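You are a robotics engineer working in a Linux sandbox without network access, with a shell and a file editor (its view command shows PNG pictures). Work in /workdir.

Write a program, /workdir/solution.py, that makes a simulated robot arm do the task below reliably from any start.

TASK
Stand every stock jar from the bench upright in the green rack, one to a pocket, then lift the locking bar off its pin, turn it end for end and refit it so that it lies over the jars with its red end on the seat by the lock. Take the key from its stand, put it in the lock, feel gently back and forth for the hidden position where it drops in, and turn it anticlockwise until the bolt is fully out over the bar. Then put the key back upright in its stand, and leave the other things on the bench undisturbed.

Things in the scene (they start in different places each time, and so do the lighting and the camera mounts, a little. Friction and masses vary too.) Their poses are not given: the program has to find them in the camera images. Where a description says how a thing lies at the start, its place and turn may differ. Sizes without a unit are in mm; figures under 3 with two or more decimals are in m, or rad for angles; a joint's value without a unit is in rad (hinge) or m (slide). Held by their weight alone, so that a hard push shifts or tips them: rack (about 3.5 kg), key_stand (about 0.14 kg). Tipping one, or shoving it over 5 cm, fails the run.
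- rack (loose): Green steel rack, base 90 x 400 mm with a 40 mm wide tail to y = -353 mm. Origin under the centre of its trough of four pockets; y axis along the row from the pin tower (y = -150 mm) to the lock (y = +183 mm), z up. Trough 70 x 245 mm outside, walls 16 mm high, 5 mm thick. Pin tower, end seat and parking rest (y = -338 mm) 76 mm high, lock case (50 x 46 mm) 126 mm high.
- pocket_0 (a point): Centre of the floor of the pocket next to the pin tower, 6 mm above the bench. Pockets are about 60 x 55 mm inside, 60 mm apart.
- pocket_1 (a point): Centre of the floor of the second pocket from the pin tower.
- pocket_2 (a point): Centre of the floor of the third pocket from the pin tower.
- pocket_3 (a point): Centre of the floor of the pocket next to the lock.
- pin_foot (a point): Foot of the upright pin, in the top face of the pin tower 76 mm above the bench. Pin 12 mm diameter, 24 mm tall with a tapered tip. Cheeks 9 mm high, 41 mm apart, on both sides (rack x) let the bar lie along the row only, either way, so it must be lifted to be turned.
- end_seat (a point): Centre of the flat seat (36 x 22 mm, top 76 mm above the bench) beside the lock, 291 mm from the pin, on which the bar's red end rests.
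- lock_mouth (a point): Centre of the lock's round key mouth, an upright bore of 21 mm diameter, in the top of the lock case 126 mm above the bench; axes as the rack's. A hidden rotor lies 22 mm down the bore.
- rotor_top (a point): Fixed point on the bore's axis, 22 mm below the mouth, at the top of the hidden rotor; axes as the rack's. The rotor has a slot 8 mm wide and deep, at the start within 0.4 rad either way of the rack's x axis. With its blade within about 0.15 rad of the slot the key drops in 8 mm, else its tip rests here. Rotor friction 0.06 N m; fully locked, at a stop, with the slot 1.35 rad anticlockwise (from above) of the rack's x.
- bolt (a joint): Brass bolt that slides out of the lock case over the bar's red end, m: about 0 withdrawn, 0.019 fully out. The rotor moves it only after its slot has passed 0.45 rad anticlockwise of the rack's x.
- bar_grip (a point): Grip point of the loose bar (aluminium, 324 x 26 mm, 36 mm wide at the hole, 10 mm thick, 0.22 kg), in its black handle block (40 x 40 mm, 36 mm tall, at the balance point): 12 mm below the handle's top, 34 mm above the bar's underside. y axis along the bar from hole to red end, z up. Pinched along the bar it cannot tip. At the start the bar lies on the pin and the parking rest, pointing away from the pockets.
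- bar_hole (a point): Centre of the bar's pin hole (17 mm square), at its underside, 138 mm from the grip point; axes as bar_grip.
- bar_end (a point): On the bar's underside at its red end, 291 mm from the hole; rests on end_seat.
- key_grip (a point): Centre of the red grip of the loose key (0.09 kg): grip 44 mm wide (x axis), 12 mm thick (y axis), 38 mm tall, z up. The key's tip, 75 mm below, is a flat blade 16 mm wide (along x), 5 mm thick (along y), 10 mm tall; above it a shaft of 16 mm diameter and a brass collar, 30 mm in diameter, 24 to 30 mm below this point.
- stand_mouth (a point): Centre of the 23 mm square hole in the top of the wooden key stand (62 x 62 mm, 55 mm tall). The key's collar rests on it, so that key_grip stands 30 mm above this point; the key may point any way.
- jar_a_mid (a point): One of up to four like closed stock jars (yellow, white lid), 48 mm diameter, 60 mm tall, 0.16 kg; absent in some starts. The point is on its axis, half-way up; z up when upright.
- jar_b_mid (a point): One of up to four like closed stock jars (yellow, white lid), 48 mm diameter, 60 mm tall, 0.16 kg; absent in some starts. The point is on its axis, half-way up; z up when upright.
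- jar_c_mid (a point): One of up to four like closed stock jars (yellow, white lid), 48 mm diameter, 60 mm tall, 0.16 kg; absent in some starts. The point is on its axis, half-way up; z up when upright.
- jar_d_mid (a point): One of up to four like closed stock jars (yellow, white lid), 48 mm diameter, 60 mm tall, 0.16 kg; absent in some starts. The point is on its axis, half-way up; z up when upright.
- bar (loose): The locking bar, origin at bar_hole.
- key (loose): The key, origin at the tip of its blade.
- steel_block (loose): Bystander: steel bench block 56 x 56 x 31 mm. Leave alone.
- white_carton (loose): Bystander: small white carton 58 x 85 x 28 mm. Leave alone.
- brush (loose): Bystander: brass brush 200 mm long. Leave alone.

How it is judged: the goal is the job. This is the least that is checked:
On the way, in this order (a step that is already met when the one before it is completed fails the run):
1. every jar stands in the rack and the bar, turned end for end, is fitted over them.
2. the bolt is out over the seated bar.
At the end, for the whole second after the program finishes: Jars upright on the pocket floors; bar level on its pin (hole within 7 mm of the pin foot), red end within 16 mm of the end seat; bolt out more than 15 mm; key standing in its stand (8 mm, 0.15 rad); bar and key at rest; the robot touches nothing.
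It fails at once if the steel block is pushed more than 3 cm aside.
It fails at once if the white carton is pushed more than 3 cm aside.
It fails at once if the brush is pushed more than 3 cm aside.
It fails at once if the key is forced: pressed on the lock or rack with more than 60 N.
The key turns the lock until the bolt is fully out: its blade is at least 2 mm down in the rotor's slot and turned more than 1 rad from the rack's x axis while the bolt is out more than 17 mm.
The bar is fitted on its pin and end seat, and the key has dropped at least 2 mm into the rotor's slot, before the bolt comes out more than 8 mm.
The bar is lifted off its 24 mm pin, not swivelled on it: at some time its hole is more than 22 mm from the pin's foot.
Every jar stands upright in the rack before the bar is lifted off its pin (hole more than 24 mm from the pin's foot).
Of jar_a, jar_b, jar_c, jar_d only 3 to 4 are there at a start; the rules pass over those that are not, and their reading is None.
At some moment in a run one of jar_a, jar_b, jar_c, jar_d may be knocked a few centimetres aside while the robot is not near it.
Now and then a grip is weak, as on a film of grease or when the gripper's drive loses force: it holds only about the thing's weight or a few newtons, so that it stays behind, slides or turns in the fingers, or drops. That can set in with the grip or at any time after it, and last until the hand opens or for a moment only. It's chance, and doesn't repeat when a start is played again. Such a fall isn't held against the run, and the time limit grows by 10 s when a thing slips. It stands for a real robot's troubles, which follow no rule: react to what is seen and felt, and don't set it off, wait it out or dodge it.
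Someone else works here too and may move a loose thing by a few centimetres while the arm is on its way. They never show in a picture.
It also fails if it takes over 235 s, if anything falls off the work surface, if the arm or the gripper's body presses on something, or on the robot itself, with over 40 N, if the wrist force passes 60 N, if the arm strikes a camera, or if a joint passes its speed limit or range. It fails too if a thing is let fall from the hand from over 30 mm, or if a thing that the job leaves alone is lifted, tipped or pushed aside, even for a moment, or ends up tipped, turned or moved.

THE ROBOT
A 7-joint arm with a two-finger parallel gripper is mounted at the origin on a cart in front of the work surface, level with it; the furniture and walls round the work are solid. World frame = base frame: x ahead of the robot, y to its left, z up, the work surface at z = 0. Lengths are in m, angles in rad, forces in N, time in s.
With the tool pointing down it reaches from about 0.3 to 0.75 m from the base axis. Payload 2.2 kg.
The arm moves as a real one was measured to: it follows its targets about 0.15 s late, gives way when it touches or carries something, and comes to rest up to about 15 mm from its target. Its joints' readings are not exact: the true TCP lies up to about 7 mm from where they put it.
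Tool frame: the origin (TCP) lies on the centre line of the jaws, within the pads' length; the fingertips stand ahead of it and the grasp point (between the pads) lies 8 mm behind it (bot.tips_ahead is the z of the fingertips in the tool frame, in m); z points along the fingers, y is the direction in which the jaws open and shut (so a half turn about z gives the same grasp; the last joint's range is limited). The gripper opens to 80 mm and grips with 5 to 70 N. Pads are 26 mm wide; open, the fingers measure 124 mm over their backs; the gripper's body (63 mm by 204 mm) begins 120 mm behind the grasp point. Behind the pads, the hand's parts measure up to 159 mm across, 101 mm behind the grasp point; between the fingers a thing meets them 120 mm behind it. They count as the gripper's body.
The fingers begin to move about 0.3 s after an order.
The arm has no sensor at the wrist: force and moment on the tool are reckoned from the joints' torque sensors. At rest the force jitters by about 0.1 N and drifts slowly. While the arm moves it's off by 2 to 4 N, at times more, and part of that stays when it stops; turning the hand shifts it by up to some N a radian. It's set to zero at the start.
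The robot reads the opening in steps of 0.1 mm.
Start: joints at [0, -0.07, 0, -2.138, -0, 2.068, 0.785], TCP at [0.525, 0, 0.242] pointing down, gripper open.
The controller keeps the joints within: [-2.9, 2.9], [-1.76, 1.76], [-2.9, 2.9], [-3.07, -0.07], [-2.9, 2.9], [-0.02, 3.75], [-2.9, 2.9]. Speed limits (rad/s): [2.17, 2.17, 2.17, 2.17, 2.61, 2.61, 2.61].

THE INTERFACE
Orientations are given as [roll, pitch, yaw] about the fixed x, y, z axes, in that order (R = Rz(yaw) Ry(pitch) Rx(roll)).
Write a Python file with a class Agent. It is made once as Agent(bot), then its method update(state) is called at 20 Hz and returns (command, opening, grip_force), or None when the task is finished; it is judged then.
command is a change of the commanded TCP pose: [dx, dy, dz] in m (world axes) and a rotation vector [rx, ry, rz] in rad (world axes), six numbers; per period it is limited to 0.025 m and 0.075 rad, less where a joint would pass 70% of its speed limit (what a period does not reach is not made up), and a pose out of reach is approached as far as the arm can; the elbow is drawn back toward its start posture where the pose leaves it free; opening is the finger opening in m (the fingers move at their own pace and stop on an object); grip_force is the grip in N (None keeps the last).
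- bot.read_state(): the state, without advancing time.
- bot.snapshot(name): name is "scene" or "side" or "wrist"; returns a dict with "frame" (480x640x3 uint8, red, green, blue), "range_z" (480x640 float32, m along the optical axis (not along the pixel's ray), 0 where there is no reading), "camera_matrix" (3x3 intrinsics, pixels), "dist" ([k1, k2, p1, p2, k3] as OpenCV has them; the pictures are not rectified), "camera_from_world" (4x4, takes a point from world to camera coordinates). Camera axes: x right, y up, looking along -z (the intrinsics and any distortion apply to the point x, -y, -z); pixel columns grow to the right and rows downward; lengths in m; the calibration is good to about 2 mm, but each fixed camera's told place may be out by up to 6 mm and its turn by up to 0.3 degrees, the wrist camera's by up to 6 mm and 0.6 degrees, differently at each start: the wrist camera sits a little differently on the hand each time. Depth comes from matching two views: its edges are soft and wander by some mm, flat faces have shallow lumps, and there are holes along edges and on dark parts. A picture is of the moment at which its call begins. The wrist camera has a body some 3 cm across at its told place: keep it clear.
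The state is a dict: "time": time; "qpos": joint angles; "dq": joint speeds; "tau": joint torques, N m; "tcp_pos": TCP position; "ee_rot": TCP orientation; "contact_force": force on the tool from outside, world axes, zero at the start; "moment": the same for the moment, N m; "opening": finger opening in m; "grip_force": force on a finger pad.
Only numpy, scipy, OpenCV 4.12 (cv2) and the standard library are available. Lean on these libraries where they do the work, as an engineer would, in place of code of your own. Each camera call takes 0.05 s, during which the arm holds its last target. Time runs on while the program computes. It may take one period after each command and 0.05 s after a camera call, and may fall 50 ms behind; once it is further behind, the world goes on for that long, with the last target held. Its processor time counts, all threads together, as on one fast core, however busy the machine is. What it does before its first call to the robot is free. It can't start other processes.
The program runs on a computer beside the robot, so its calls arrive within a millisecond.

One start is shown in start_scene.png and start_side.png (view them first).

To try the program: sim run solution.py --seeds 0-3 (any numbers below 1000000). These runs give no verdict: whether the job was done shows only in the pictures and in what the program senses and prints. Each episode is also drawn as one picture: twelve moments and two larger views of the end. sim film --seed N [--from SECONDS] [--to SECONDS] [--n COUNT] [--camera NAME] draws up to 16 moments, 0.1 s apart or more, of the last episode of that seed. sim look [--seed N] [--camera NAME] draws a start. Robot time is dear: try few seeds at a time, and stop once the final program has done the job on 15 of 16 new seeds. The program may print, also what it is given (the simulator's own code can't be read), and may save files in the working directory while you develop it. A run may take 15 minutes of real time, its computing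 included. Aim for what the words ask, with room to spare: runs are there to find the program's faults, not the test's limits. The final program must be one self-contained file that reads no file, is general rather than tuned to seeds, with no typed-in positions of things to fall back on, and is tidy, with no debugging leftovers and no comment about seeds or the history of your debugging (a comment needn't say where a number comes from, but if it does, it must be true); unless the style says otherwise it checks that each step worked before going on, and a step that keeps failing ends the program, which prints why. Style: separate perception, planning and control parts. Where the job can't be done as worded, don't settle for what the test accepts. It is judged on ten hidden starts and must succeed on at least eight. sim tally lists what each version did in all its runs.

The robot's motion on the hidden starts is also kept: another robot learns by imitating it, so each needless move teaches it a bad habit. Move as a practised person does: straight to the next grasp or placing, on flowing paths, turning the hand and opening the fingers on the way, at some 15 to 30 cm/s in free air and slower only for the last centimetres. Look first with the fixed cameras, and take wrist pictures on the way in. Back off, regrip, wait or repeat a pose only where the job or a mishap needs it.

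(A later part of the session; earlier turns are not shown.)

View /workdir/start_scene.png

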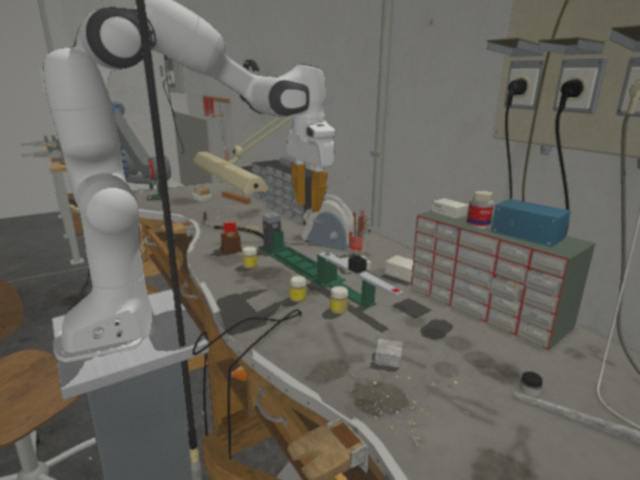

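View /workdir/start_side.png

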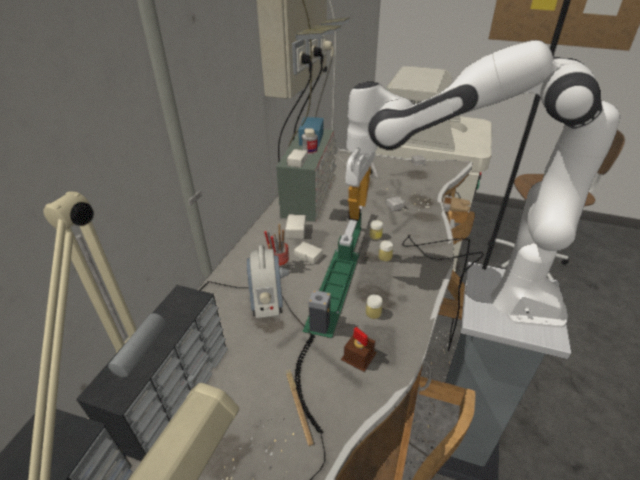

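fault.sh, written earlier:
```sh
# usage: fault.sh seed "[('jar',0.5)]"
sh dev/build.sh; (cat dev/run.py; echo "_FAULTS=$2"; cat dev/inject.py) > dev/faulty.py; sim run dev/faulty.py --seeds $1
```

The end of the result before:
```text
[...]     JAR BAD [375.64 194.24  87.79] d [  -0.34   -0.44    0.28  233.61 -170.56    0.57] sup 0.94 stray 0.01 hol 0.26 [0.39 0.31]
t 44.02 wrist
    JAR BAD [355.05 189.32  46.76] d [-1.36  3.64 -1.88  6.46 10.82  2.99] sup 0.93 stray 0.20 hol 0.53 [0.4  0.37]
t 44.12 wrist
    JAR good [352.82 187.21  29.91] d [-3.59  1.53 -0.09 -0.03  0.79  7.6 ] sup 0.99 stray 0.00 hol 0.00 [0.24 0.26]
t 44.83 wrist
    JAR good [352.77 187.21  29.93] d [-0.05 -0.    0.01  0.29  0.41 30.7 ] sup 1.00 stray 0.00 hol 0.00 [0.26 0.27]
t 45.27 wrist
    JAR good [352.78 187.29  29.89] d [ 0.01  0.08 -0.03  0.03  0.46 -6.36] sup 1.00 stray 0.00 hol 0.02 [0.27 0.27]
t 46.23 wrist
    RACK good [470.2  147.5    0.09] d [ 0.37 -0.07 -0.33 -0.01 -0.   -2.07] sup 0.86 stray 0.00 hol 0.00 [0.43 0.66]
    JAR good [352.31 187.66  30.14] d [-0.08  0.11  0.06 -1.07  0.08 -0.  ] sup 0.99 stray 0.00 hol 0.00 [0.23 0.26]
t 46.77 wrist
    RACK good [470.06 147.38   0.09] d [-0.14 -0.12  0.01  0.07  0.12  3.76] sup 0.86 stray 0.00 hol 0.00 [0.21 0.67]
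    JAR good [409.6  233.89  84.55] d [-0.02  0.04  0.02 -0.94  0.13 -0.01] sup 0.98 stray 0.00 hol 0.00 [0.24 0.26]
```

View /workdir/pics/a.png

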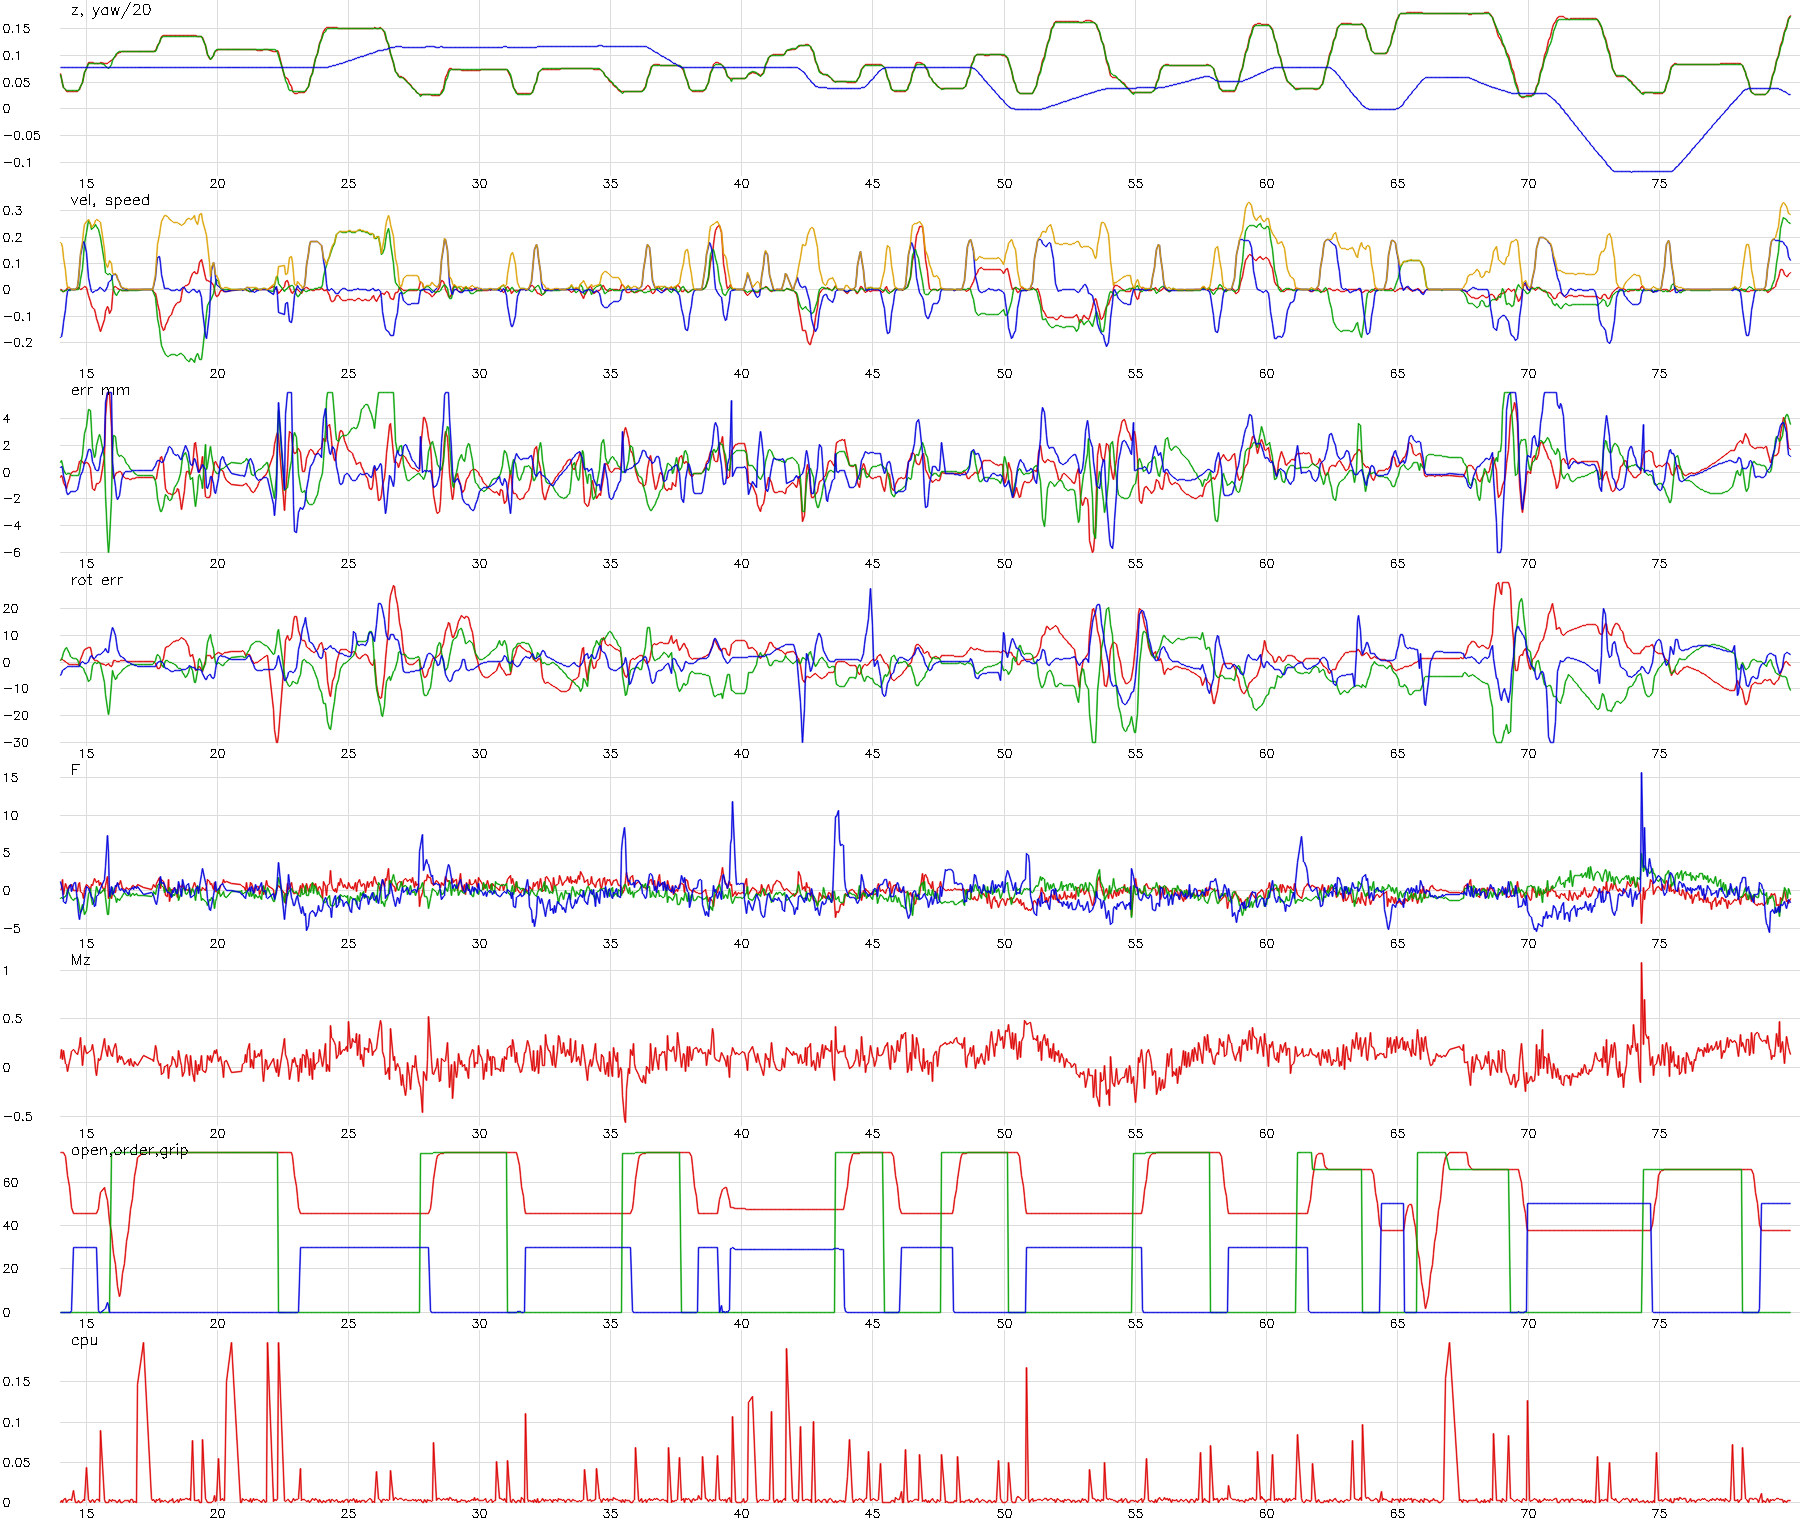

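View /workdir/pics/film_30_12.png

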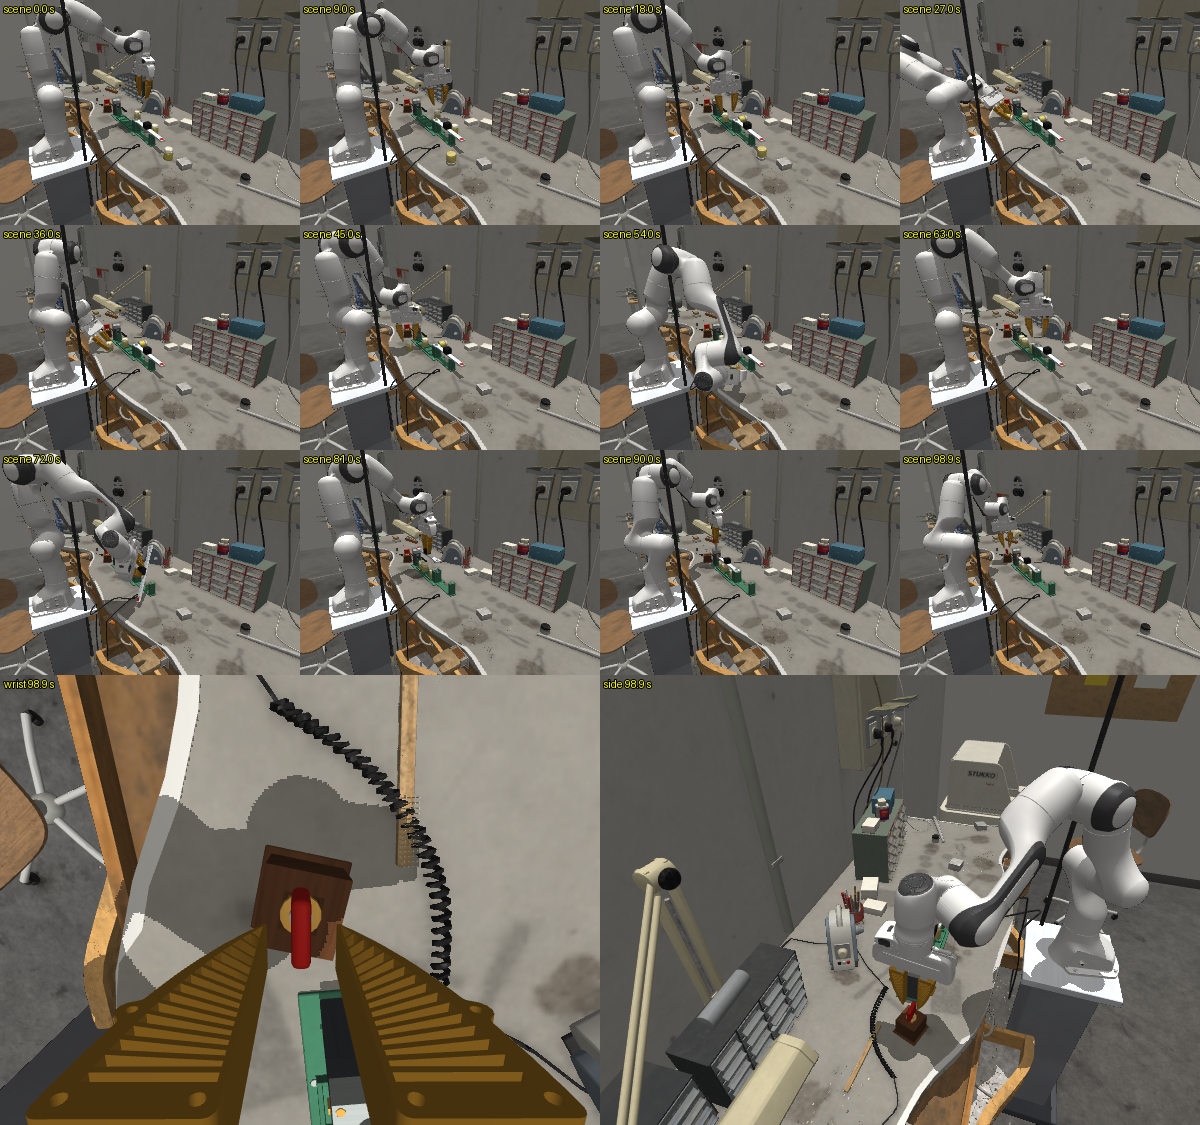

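```bash
cd /workdir && cat > /tmp/e10.py <<'E'
import sys; sys.path.append('dev')
from ed import sub
sub('2b_find','''        self.clutter = self.map_clutter(views, arm_joints)
''','''        self.clutter = self.map_clutter(views, arm_joints)
        level = np.vstack([view.points[np.abs(view.points[:, 2]) < 0.008][::3] for view in views])
        self.bench = HeightMap().with_points(level + UP, 0.012)         # non-zero where the bench is seen
''')
sub('2b_find','''    def map_clutter(self''','''    def is_over_bench(self, pose):
        """Whether there is bench under this pose and for some way round it."""
        return self.bench.at(pose[:3, 3] + 0.06 * np.vstack([np.eye(3), -np.eye(3)])).all()

    def map_clutter(self''')
sub('5_job','''        target = choose_placing(bench_poses(load), load.held, load.width + 0.028, load.points(), self.arm.stance,
                                self.scene.obstacles(margin=0.04))''','''        target = choose_placing(filter(scene.is_over_bench, bench_poses(load)), load, load.points(),
                                self.arm.stance, scene.obstacles(margin=0.04))''')
sub('5_job','''hand, load, hover = self.hand, self.hand.load, 0.03''','''hand, scene, load, hover = self.hand, self.scene, self.hand.load, 0.03''')
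sub('5_job','''choose_placing(seated, load.held, load.width + 0.028, np.zeros((0, 3)), self.arm.path.goal,
                                    scene.obstacles()))''','''choose_placing(seated, load, np.zeros((0, 3)), self.arm.path.goal, scene.obstacles()))''')
sub('3b_plan','def choose_placing(targets, held, opening, load_points,','def choose_placing(targets, load, load_points,')
sub('3b_plan','[hand_points(opening), load_points]','[hand_points(load.release_opening), load_points]')
sub('3b_plan','        stance = placing_stance(target, held)','        stance = placing_stance(target, load.held)')
sub('2b_find','''        self.unseen = 0 ''','''        self.release_opening = min(width + 0.028, 0.08)
        self.unseen = 0 ''')
sub('4b_skills','opening or min(load.width + 0.028, 0.08), 0.0','opening or load.release_opening, 0.0')
E
python3 /tmp/e10.py; python3 - <<'E'
s=open('/workdir/dev/inject.py').read()
s=s.replace("        if load and s.todo","        if load and s.todo and len(s.todo[0])>2 and s.todo[0][2] not in s.names(): s.t0=st['time']\n        if load and s.todo")
s=s.replace("    def update(s,st):","    def names(s):\n        g=s.steps; n=[]\n        while g is not None and hasattr(g,'gi_code'): n.append(g.gi_code.co_name); g=g.gi_yieldfrom\n        return n\n    def update(s,st):")
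s=s.replace("if _FAULTS[0][0]=='key':","if _FAULTS[0][0]=='key' and len(_FAULTS[0])==2:")
open('/workdir/dev/inject.py','w').write(s)
E
sh dev/fault.sh 13 "[('bar',2.0),('key',0.5,'turn_key'),('key',0.01,'return_key')]"; sh dev/fault.sh 14 "[('bar',0.01),('bar',2.6),('key',0.1,'lower')]"
```

```text
seed 13: ran (48.01 s, 0.46 s of it while the program computed)
  peaks (forces smoothed over 0.04 s; joint_speed as a share of its limit): {'wrist_N': 9.1, 'joint_speed': 0.5}; upsets: ['jar_b was moved 32 mm at 1.0 s', 'jar_b knocked at 41.8 s']
  printed:
    Traceback (most recent call last):
      File "/workdir/dev/faulty.py", line 2016, in update
        try: r=super().update(st)
               ~~~~~~~~~~~~~~^^^^
      File "/workdir/dev/faulty.py", line 1985, in update
        self.advance(state["time"])
        ~~~~~~~~~~~~^^^^^^^^^^^^^^^
      File "/workdir/dev/faulty.py", line 1980, in advance
        next(self.steps)
        ~~~~^^^^^^^^^^^^
      File "/workdir/dev/faulty.py", line 1969, in work
        yield from Job(self.hand).run()
      File "/workdir/dev/faulty.py", line 1657, in run
        yield from step()
      File "/workdir/dev/faulty.py", line 1946, in return_key
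        yaw = yaw_of(choose_placing(seated, load, np.zeros((0, 3)), self.arm.path.goal, scene.obstacles()))
                     ~~~~~~~~~~~~~~^^^^^^^^^^^^^^^^^^^^^^^^^^^^^^^^^^^^^^^^^^^^^^^^^^^^^^^^^^^^^^^^^^^^^^^
      File "/workdir/dev/faulty.py", line 1292, in choose_placing
        body, options = np.vstack([hand_points(load.release_opening), load_points]), []
                                               ^^^^^^^^^^^^^^^^^^^^
    AttributeError: 'Load' object has no attribute 'release_opening'
    inject 20.95 bar [ 5.440e-01 -1.060e-01  1.790e-01  3.000e-03  1.000e-03  1.774e+00]
    21.8 s, turning the bar: the bar slipped out of the fingers
    29.7 s, turning the bar: the hand met a force of 22 N
    inject 42.47 key [ 0.583  0.207  0.166  0.005 -0.007  0.402]
    42.8 s, locking: the key will not turn to the stop
    Traceback (most recent call last):
      File "/workdir/dev/faulty.py", line 2016, in update
        try: r=super().update(st)
               ~~~~~~~~~~~~~~^^^^
      File "/workdir/dev/faulty.py", line 1985, in update
        self.advance(state["time"])
        ~~~~~~~~~~~~^^^^^^^^^^^^^^^
      File "/workdir/dev/faulty.py", line 1980, in advance
        next(self.steps)
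        ~~~~^^^^^^^^^^^^
      File "/workdir/dev/faulty.py", line 1969, in work
        yield from Job(self.hand).run()
      File "/workdir/dev/faulty.py", line 1657, in run
        yield from step()
      File "/workdir/dev/faulty.py", line 1946, in return_key
        yaw = yaw_of(choose_placing(seated, load, np.zeros((0, 3)), self.arm.path.goal, scene.obstacles()))
                     ~~~~~~~~~~~~~~^^^^^^^^^^^^^^^^^^^^^^^^^^^^^^^^^^^^^^^^^^^^^^^^^^^^^^^^^^^^^^^^^^^^^^^
      File "/workdir/dev/faulty.py", line 1292, in choose_placing
        body, options = np.vstack([hand_points(load.release_opening), load_points]), []
                                               ^^^^^^^^^^^^^^^^^^^^
    AttributeError: 'Load' object has no attribute 'release_opening'
    
    /workdir/data/run_94375.pkl
seed 13 drawn, picture: /workdir/pics/film_31_13.png
1 run
seed 14: ran (52.18 s, 0.62 s of it while the program computed)
  peaks (forces smoothed over 0.04 s; joint_speed as a share of its limit): {'wrist_N': 7.0, 'joint_speed': 0.54}; upsets: ['jar_d knocked at 41.1 s']
  printed:
    Traceback (most recent call last):
      File "/workdir/dev/faulty.py", line 2016, in update
        try: r=super().update(st)
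               ~~~~~~~~~~~~~~^^^^
      File "/workdir/dev/faulty.py", line 1985, in update
        self.advance(state["time"])
        ~~~~~~~~~~~~^^^^^^^^^^^^^^^
      File "/workdir/dev/faulty.py", line 1980, in advance
        next(self.steps)
        ~~~~^^^^^^^^^^^^
      File "/workdir/dev/faulty.py", line 1969, in work
        yield from Job(self.hand).run()
      File "/workdir/dev/faulty.py", line 1657, in run
        yield from step()
      File "/workdir/dev/faulty.py", line 1946, in return_key
        yaw = yaw_of(choose_placing(seated, load, np.zeros((0, 3)), self.arm.path.goal, scene.obstacles()))
                     ~~~~~~~~~~~~~~^^^^^^^^^^^^^^^^^^^^^^^^^^^^^^^^^^^^^^^^^^^^^^^^^^^^^^^^^^^^^^^^^^^^^^^
      File "/workdir/dev/faulty.py", line 1292, in choose_placing
        body, options = np.vstack([hand_points(load.release_opening), load_points]), []
                                               ^^^^^^^^^^^^^^^^^^^^
    AttributeError: 'Load' object has no attribute 'release_opening'
    inject 21.78 bar [ 0.616 -0.189  0.104 -0.002  0.     0.122]
    22.6 s, turning the bar: the bar slipped out of the fingers
    inject 28.18 bar [5.650e-01 3.100e-02 1.790e-01 3.000e-03 1.000e-03 2.653e+00]
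    29.0 s, turning the bar: the bar slipped out of the fingers
    inject 44.07 key [ 0.561  0.281  0.214 -0.001 -0.011  0.17 ]
    44.9 s, locking: the key caught on the lock's mouth
    Traceback (most recent call last):
      File "/workdir/dev/faulty.py", line 2016, in update
        try: r=super().update(st)
               ~~~~~~~~~~~~~~^^^^
      File "/workdir/dev/faulty.py", line 1985, in update
        self.advance(state["time"])
        ~~~~~~~~~~~~^^^^^^^^^^^^^^^
      File "/workdir/dev/faulty.py", line 1980, in advance
        next(self.steps)
        ~~~~^^^^^^^^^^^^
      File "/workdir/dev/faulty.py", line 1969, in work
        yield from Job(self.hand).run()
      File "/workdir/dev/faulty.py", line 1657, in run
        yield from step()
      File "/workdir/dev/faulty.py", line 1946, in return_key
        yaw = yaw_of(choose_placing(seated, load, np.zeros((0, 3)), self.arm.path.goal, scene.obstacles()))
                     ~~~~~~~~~~~~~~^^^^^^^^^^^^^^^^^^^^^^^^^^^^^^^^^^^^^^^^^^^^^^^^^^^^^^^^^^^^^^^^^^^^^^^
      File "/workdir/dev/faulty.py", line 1292, in choose_placing
        body, options = np.vstack([hand_points(load.release_opening), load_points]), []
                                               ^^^^^^^^^^^^^^^^^^^^
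    AttributeError: 'Load' object has no attribute 'release_opening'
    
    /workdir/data/run_86448.pkl
seed 14 drawn, picture: /workdir/pics/film_32_14.png
1 run
Traceback (most recent call last):
  File "/tmp/e10.py", line 22, in <module>
    sub('2b_find','''        self.unseen = 0 ''','''        self.release_opening = min(width + 0.028, 0.08)
    ~~~^^^^^^^^^^^^^^^^^^^^^^^^^^^^^^^^^^^^^^^^^^^^^^^^^^^^^^^^^^^^^^^^^^^^^^^^^^^^^^^^^^^^^^^^^^^^^^^^^^^^
  File "/workdir/dev/ed.py", line 2, in sub
    f='/workdir/parts/'+f+'.py'; s=open(f).read(); assert s.count(a)==1,(s.count(a),a); open(f,'w').write(s.replace(a,b))
                                                          ^^^^^^^^^^^^^
AssertionError: (2, '        self.unseen = 0 ')
```

```bash
cd /workdir && python3 - <<'E'
import sys; sys.path.append('dev')
from ed import sub
sub('2b_find','''        self.unseen = 0     ''','''        self.release_opening = min(width + 0.028, 0.08)
        self.unseen = 0     ''')
sub('4b_skills','opening or min(load.width + 0.028, 0.08), 0.0','opening or load.release_opening, 0.0')
E
python3 dev/pl.py 94375 20 47; python3 dev/shots.py 94375 22 34 | grep -v BAD | cut -c1-150 | awk '/^t/{n=0} n++<3'
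```

View /workdir/pics/a.png

View /workdir/pics/b.png

```text
20.00 travel/wait | 21.40 travel/look | 21.45 travel/wait | 21.80 wait | 22.85 look_for/look | 23.00 look_for/wait_for_path/wait | 24.40 look_for/look | 24.45 travel/wait | 26.42 travel/look | 26.47 travel/wait | 26.87 travel/look | 26.92 take/wait | 27.62 travel/wait | 28.22 travel/look | 28.27 travel/wait | 28.72 travel/look | 28.77 lower/wait_for_path/wait | 28.97 lower/wait | 29.77 wait | 29.82 wait | 30.32 travel/look | 30.47 lower/wait_for_path/wait | 30.57 lower/wait | 31.47 wait_until_open/wait | 31.92 look | 31.97 travel/wait | 34.42 travel/look | 34.47 travel/wait | 34.82 travel/look | 34.87 take/wait | 35.67 travel/wait | 37.92 travel/look | 37.97 travel/wait | 38.42 travel/look | 38.47 lower/wait_for_path/wait | 38.57 lower/wait | 39.67 press | 41.92 look | 41.97 press | 42.82 wait | 43.32 look_for/look | 43.47 travel/look | 43.57 take/wait | 44.27 look | 44.32 press | 46.32 wait_for_path/wait | 46.57  | t 23.00 wrist
    BAR None
    BAR None
t 24.45 wrist
    JAR good [589.35  -3.51  36.56] d [ 4.5   1.46 -0.12  0.02 -0.05 -4.34] sup 0.99 stray 0.00 hol 0.00 [0.3  0.35]
    BAR None
t 26.47 wrist
    RACK good [585.2   24.03   0.35] d [ 0.61 -0.73 -0.07 -0.16 -0.07  0.58] sup 0.76 stray 0.00 hol 0.00 [0.12 0.4 ]
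    BAR good [461.53 -77.46  34.34] d [ 0.5  -0.5  -0.08  0.54  0.17 -0.08] sup 0.94 stray 0.00 hol 0.00 [0.27 0.31]
t 26.92 wrist
    RACK good [585.71  23.53   0.27] d [ 0.51 -0.5  -0.08 -0.01  0.01  0.  ] sup 0.64 stray 0.00 hol 0.00 [0.22 0.46]
    BAR good [461.93 -77.52  34.37] d [ 0.39 -0.05  0.03 -0.6   0.5  -1.15] sup 0.99 stray 0.00 hol 0.00 [0.25 0.28]
t 28.27 wrist
    RACK good [585.76  23.57   0.3 ] d [ 0.05  0.05  0.03 -0.07  0.03 -0.22] sup 0.61 stray 0.00 hol 0.00 [0.16 0.45]
    BAR good [468.13 -70.97 107.31] d [ 0.11  0.1  -0.12  0.28 -1.24 -0.64] sup 1.00 stray 0.00 hol 0.01 [0.21 0.32]
t 28.77 wrist
    RACK good [585.05  24.19   0.34] d [-0.71  0.62  0.04 -0.04  0.01 -1.79] sup 0.84 stray 0.00 hol 0.01 [0.12 0.3 ]
    BAR good [564.15  -1.6  184.19] d [-0.04  0.2  -0.03  0.53  0.16  0.31] sup 0.99 stray 0.00 hol 0.02 [0.21 0.31]
t 30.47 wrist
    RACK good [585.15  24.26   0.6 ] d [ 0.11  0.07  0.26 -0.05 -0.04  0.32] sup 0.48 stray 0.00 hol 0.00 [0.15 0.35]
    BAR good [586.79  12.27 122.19] d [-0.01  0.01  0.07 -0.22 -1.5   0.16] sup 0.99 stray 0.00 hol 0.00 [0.21 0.34]
t 31.97 wrist
    BAR good [585.41  12.16 110.75] d [-0.   -0.06 -0.12  2.65 -1.31 -0.53] sup 0.86 stray 0.00 hol 0.00 [0.31 0.28]
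```

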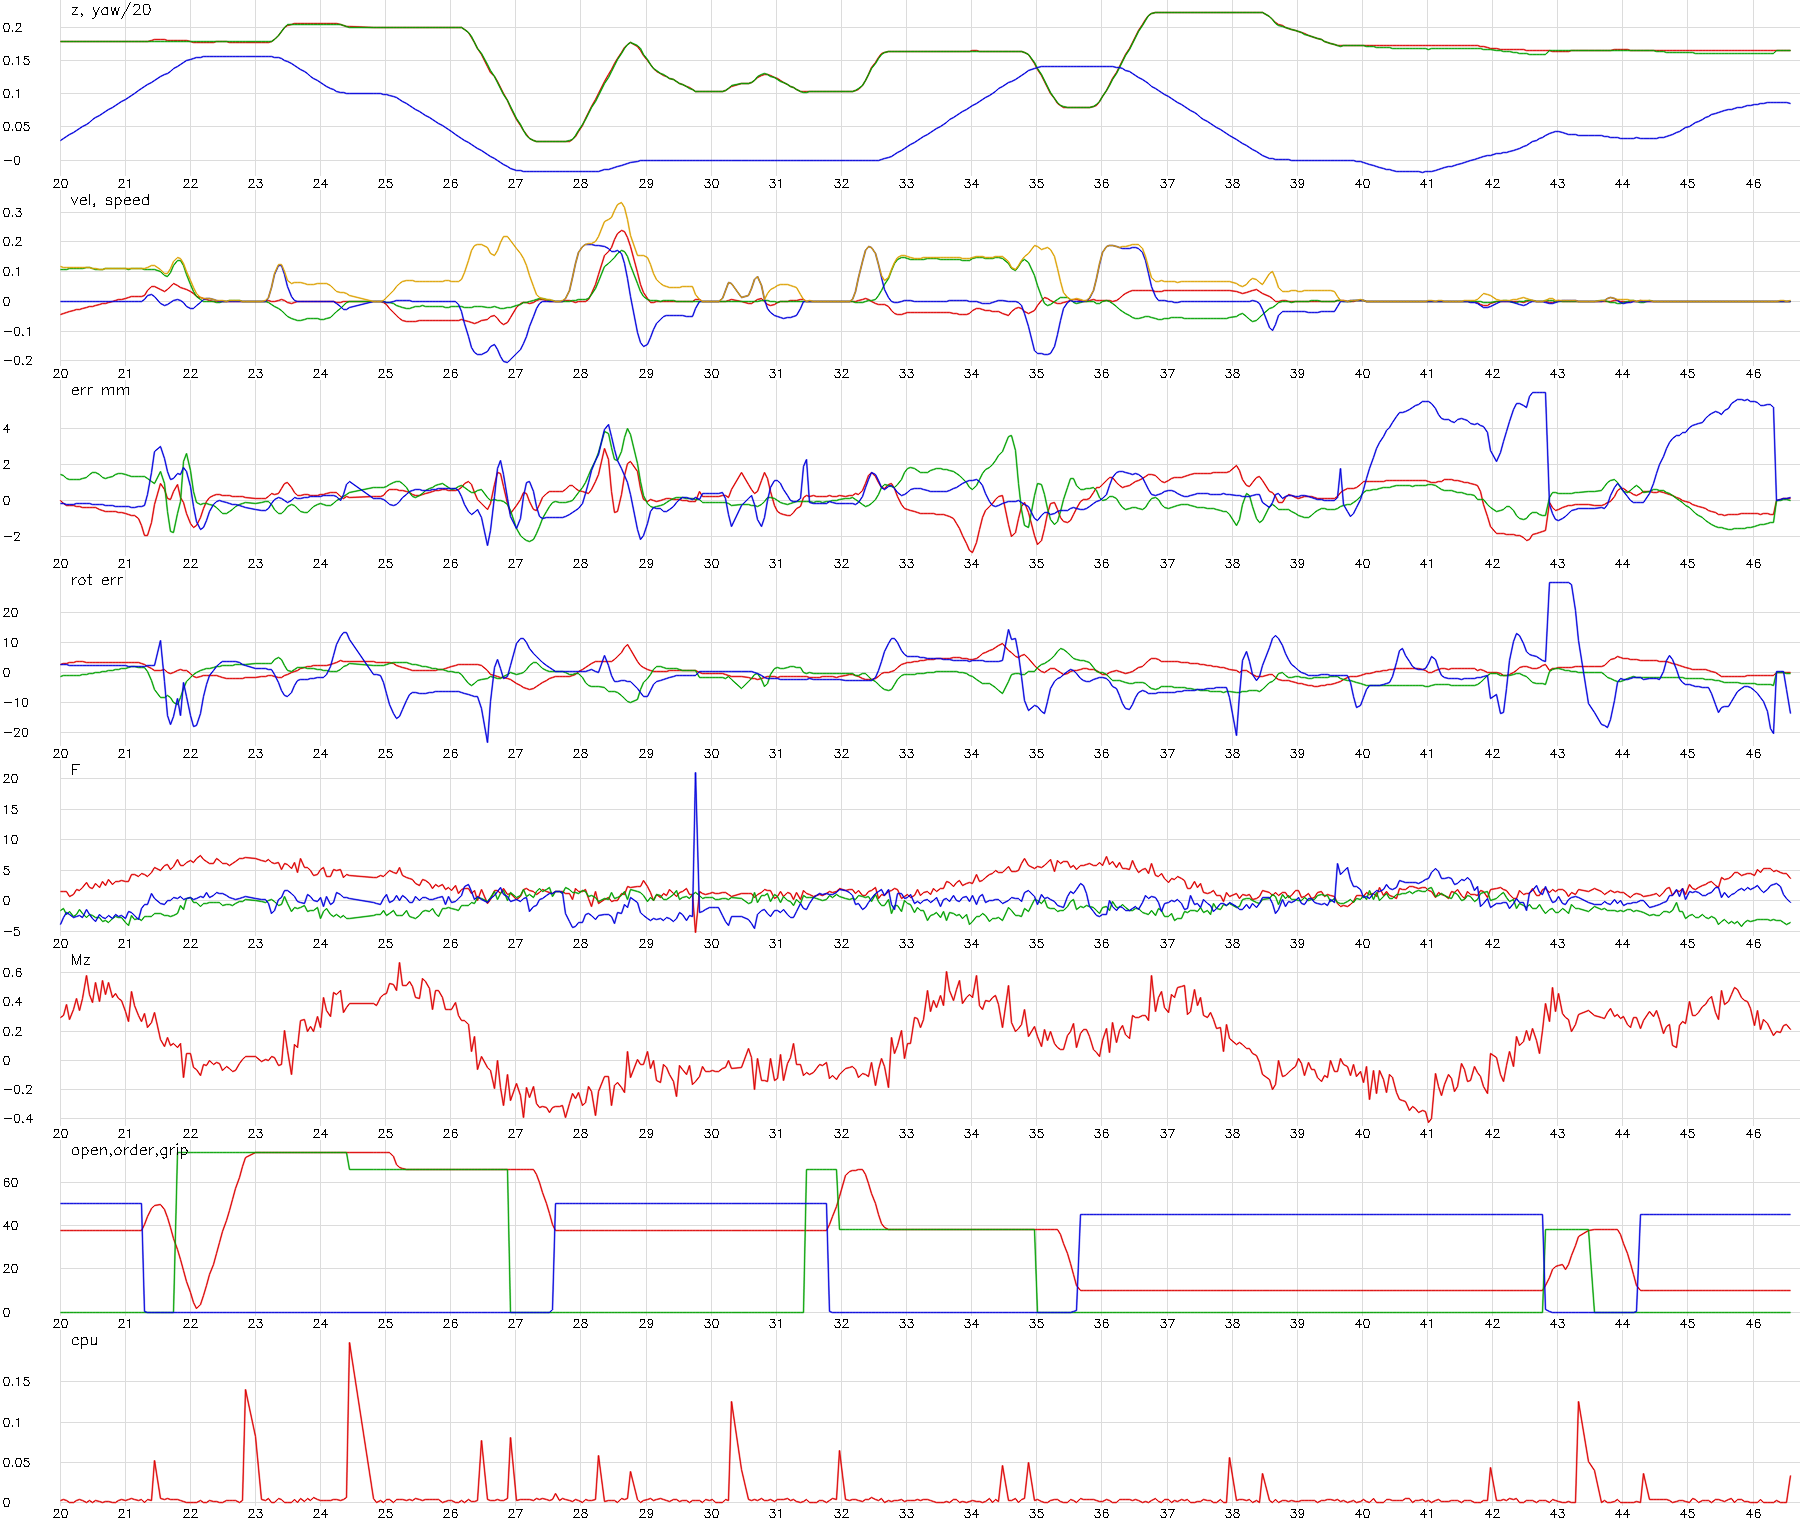

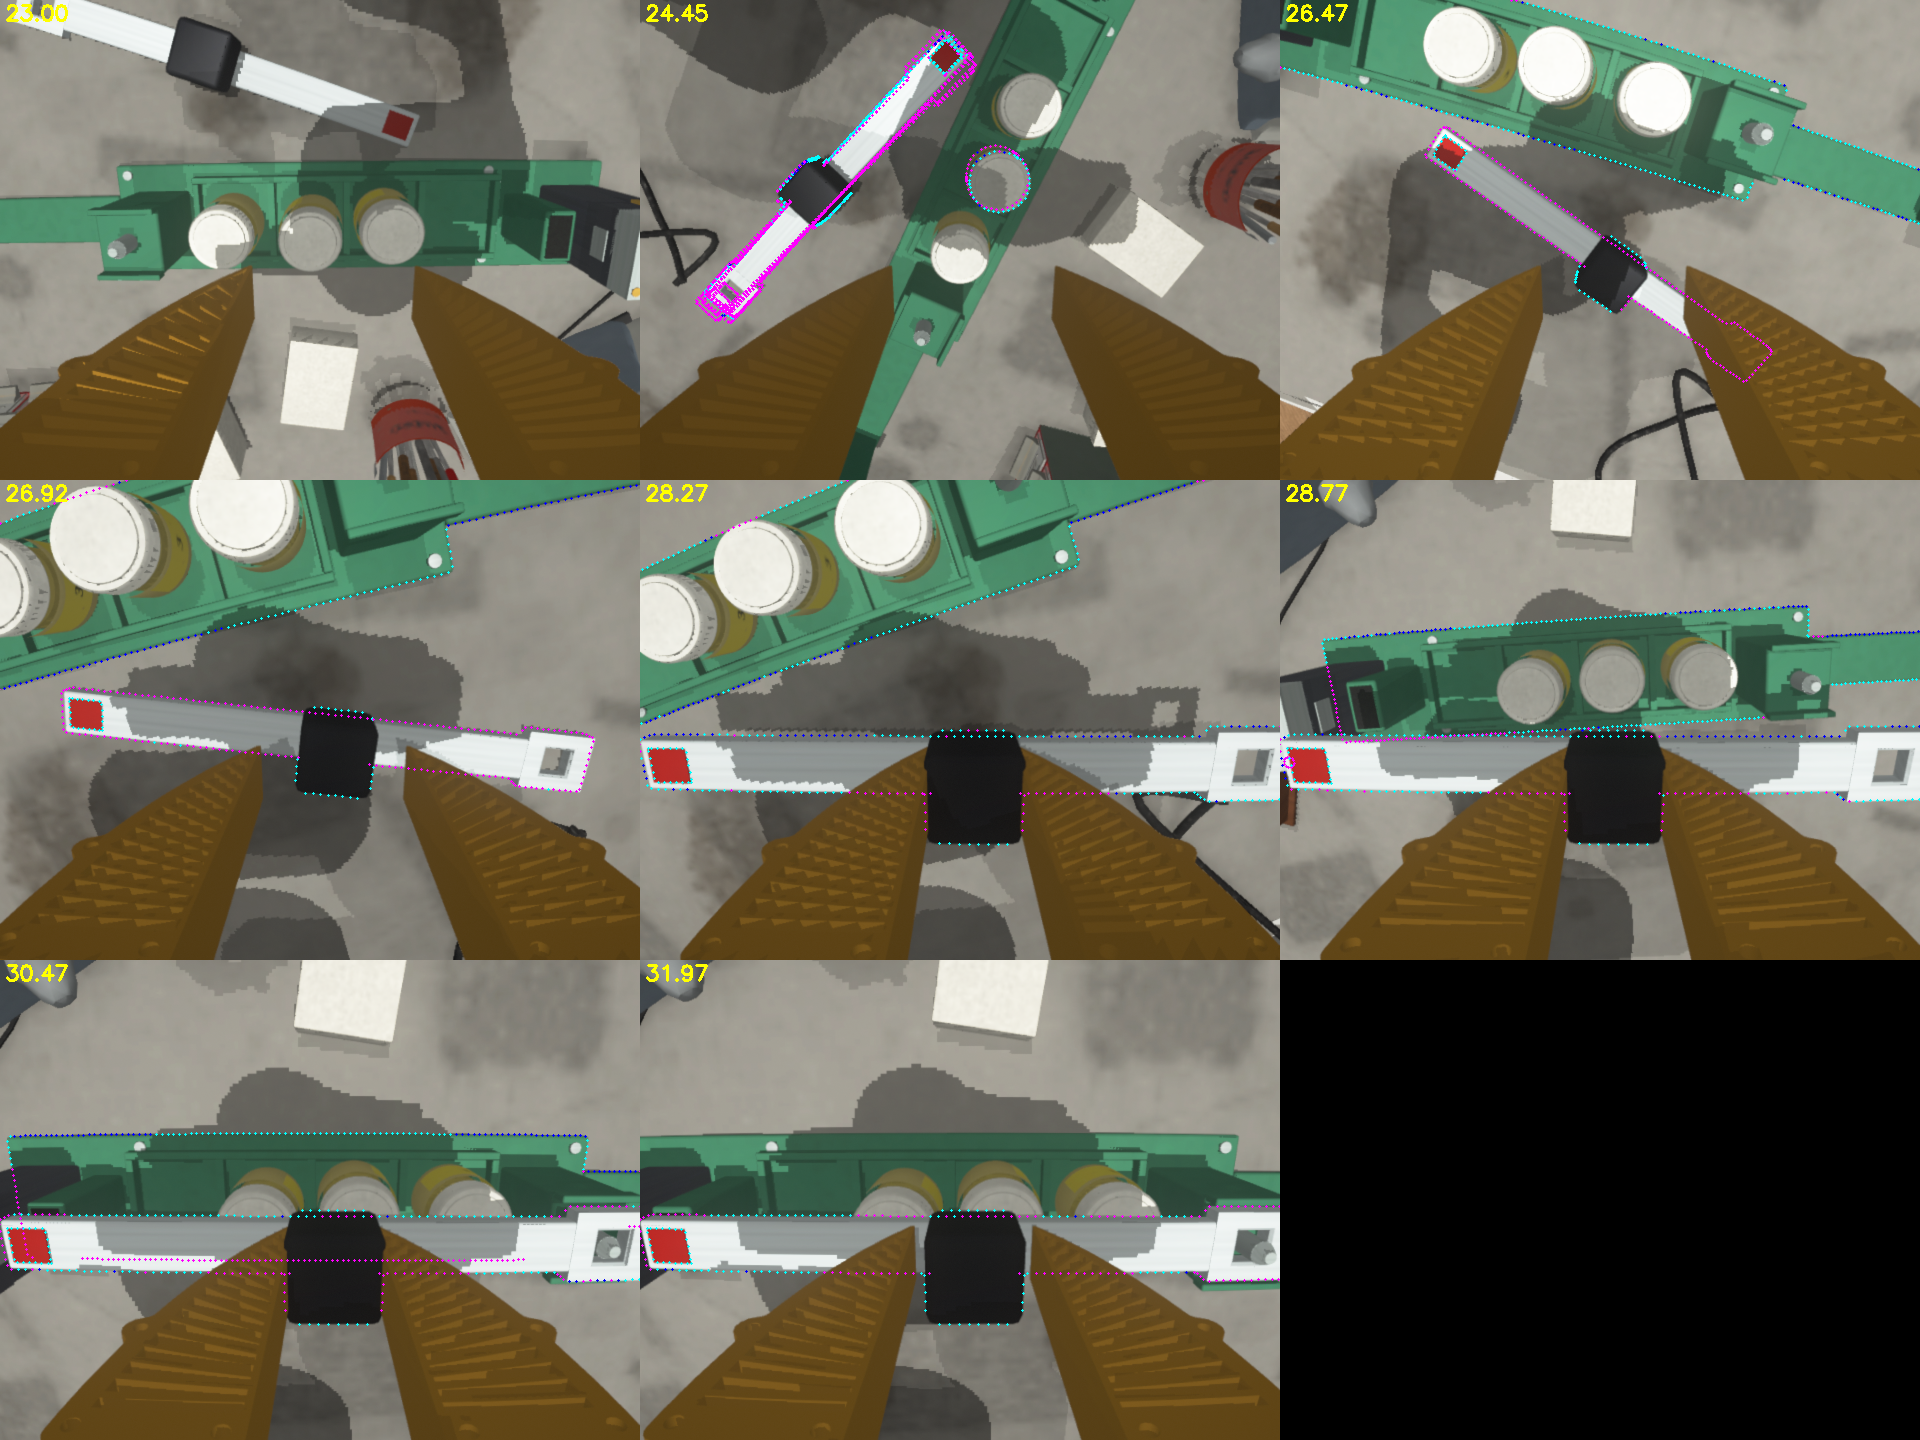

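```bash
cd /workdir && cat > dev/t8.py <<'E'
import sys
from pt import *
for k in sys.argv[1:]:
    log,shots,fits=load(k)
    rack=[f[3][0] for f in fits if f[1]=='RACK' and f[3] and shots[f[0]]['name']=='wrist' and Fit(*f[3]).good][-1]
    b=Bot(); cam=Cameras(b,Calibration()); vs=[]
    for s in shots[:2]: b.load(s); vs.append(cam.fixed(s['name']))
    cam.align(vs,rack); out=[]
    for s in shots:
        if s['name']=='wrist' or s['state']['time']>25: continue
        b.load(s); v=cam.fixed(s['name']); st=s['state']; x,y,z=v.in_frame(kinematics(st['qpos'])[0]).T
        f=(np.abs(x)<.02)&(z<.02)&(z>-.1)&(np.abs(y)>st['opening']/2+.008)&(np.abs(y)<.07)
        h=[v.seen_through(apply(rack@upright(p+UP*.03),JAR.flesh)) for p in POCKETS]
        out.append('%4.1f %s '%(st['time'],s['name'][:2])+' '.join('%.2f'%a for a in h)+' y%d'%np.sum(f&(v.colours==YELLOW)))
    print(k); [print('  ',' | '.join(out[i:i+2])) for i in range(0,len(out),2)]
E
python3 dev/t8.py 69548 84909 78294 79676 94375 86448 2939
```

```text
69548
    0.0 si 0.66 0.67 0.75 0.69 y0 |  0.1 sc 0.74 0.82 0.86 0.83 y0
    4.2 si 0.00 0.48 0.00 0.64 y0 |  4.2 sc 0.77 0.81 0.00 0.23 y0
    9.6 si 0.54 0.00 0.00 0.67 y0 |  9.6 sc 0.75 0.00 0.00 0.63 y0
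   16.2 si 0.00 0.00 0.00 0.64 y0 | 16.3 sc 0.00 0.00 0.00 0.80 y0
84909
    0.0 si 0.64 0.69 0.70 0.70 y0 |  0.1 sc 0.72 0.80 0.79 0.76 y0
    4.2 si 0.00 0.00 0.56 0.00 y2 |  4.3 sc 0.70 0.79 0.68 0.00 y0
    8.8 si 0.00 0.63 0.00 0.00 y0 |  8.8 sc 0.73 0.72 0.00 0.00 y0
   14.3 si 0.69 0.79 0.00 0.00 y0 | 14.3 sc 0.45 0.71 0.00 0.00 y0
   18.3 si 0.00 0.74 0.00 0.00 y2 | 18.4 sc 0.00 0.29 0.00 0.00 y0
78294
    0.0 si 0.67 0.71 0.70 0.67 y0 |  0.1 sc 0.73 0.77 0.77 0.74 y0
    4.4 si 0.00 0.00 0.38 0.00 y0 |  4.4 sc 0.70 0.75 0.74 0.00 y0
    8.5 si 0.00 0.59 0.00 0.00 y0 |  8.5 sc 0.79 0.75 0.00 0.00 y0
   14.9 si 0.00 0.83 0.00 0.00 y0 | 15.0 sc 0.00 0.00 0.00 0.00 y1
79676
    0.0 si 0.68 0.71 0.77 0.65 y0 |  0.1 sc 0.71 0.81 0.84 0.74 y0
    4.1 si 0.00 0.00 0.63 0.00 y1 |  4.2 sc 0.73 0.83 0.79 0.00 y0
    8.4 si 0.00 0.54 0.00 0.00 y1 |  8.5 sc 0.69 0.72 0.00 0.00 y0
   13.1 si 0.56 0.00 0.00 0.00 y0 | 13.1 sc 0.71 0.00 0.00 0.00 y0
   18.8 si 0.00 0.00 0.00 0.00 y0 | 18.9 sc 0.00 0.00 0.06 0.00 y0
94375
    0.0 si 0.69 0.71 0.75 0.62 y0 |  0.1 sc 0.72 0.79 0.81 0.79 y0
    4.2 si 0.00 0.70 0.00 0.54 y2 |  4.3 sc 0.74 0.78 0.00 0.16 y0
    9.3 si 0.50 0.00 0.00 0.55 y1 |  9.3 sc 0.72 0.00 0.00 0.74 y0
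   15.8 si 0.00 0.00 0.00 0.56 y0 | 15.8 sc 0.00 0.00 0.00 0.76 y0
   22.9 si 0.00 0.00 0.00 0.55 y0 | 22.9 sc 0.00 0.03 0.02 0.78 y0
86448
    0.0 si 0.61 0.69 0.81 0.38 y0 |  0.1 sc 0.78 0.83 0.80 0.77 y0
    4.1 si 0.00 0.47 0.80 0.00 y2 |  4.1 sc 0.78 0.79 0.76 0.00 y0
    8.1 si 0.47 0.77 0.00 0.00 y0 |  8.2 sc 0.83 0.77 0.00 0.00 y0
   13.2 si 0.66 0.00 0.00 0.00 y1 | 13.3 sc 0.80 0.00 0.00 0.00 y0
   18.5 si 0.00 0.00 0.00 0.00 y1 | 18.6 sc 0.00 0.00 0.00 0.00 y0
   23.7 si 0.00 0.00 0.00 0.00 y0 | 23.7 sc 0.00 0.00 0.00 0.00 y0
2939
    0.0 si 0.71 0.68 0.73 0.70 y0 |  0.1 sc 0.77 0.83 0.85 0.74 y0
    4.0 si 0.00 0.63 0.00 0.66 y0 |  4.1 sc 0.74 0.77 0.00 0.30 y0
    8.5 si 0.54 0.00 0.00 0.67 y0 |  8.6 sc 0.77 0.00 0.00 0.64 y0
   13.1 si 0.00 0.00 0.00 0.71 y0 | 13.2 sc 0.00 0.00 0.02 0.73 y0
```

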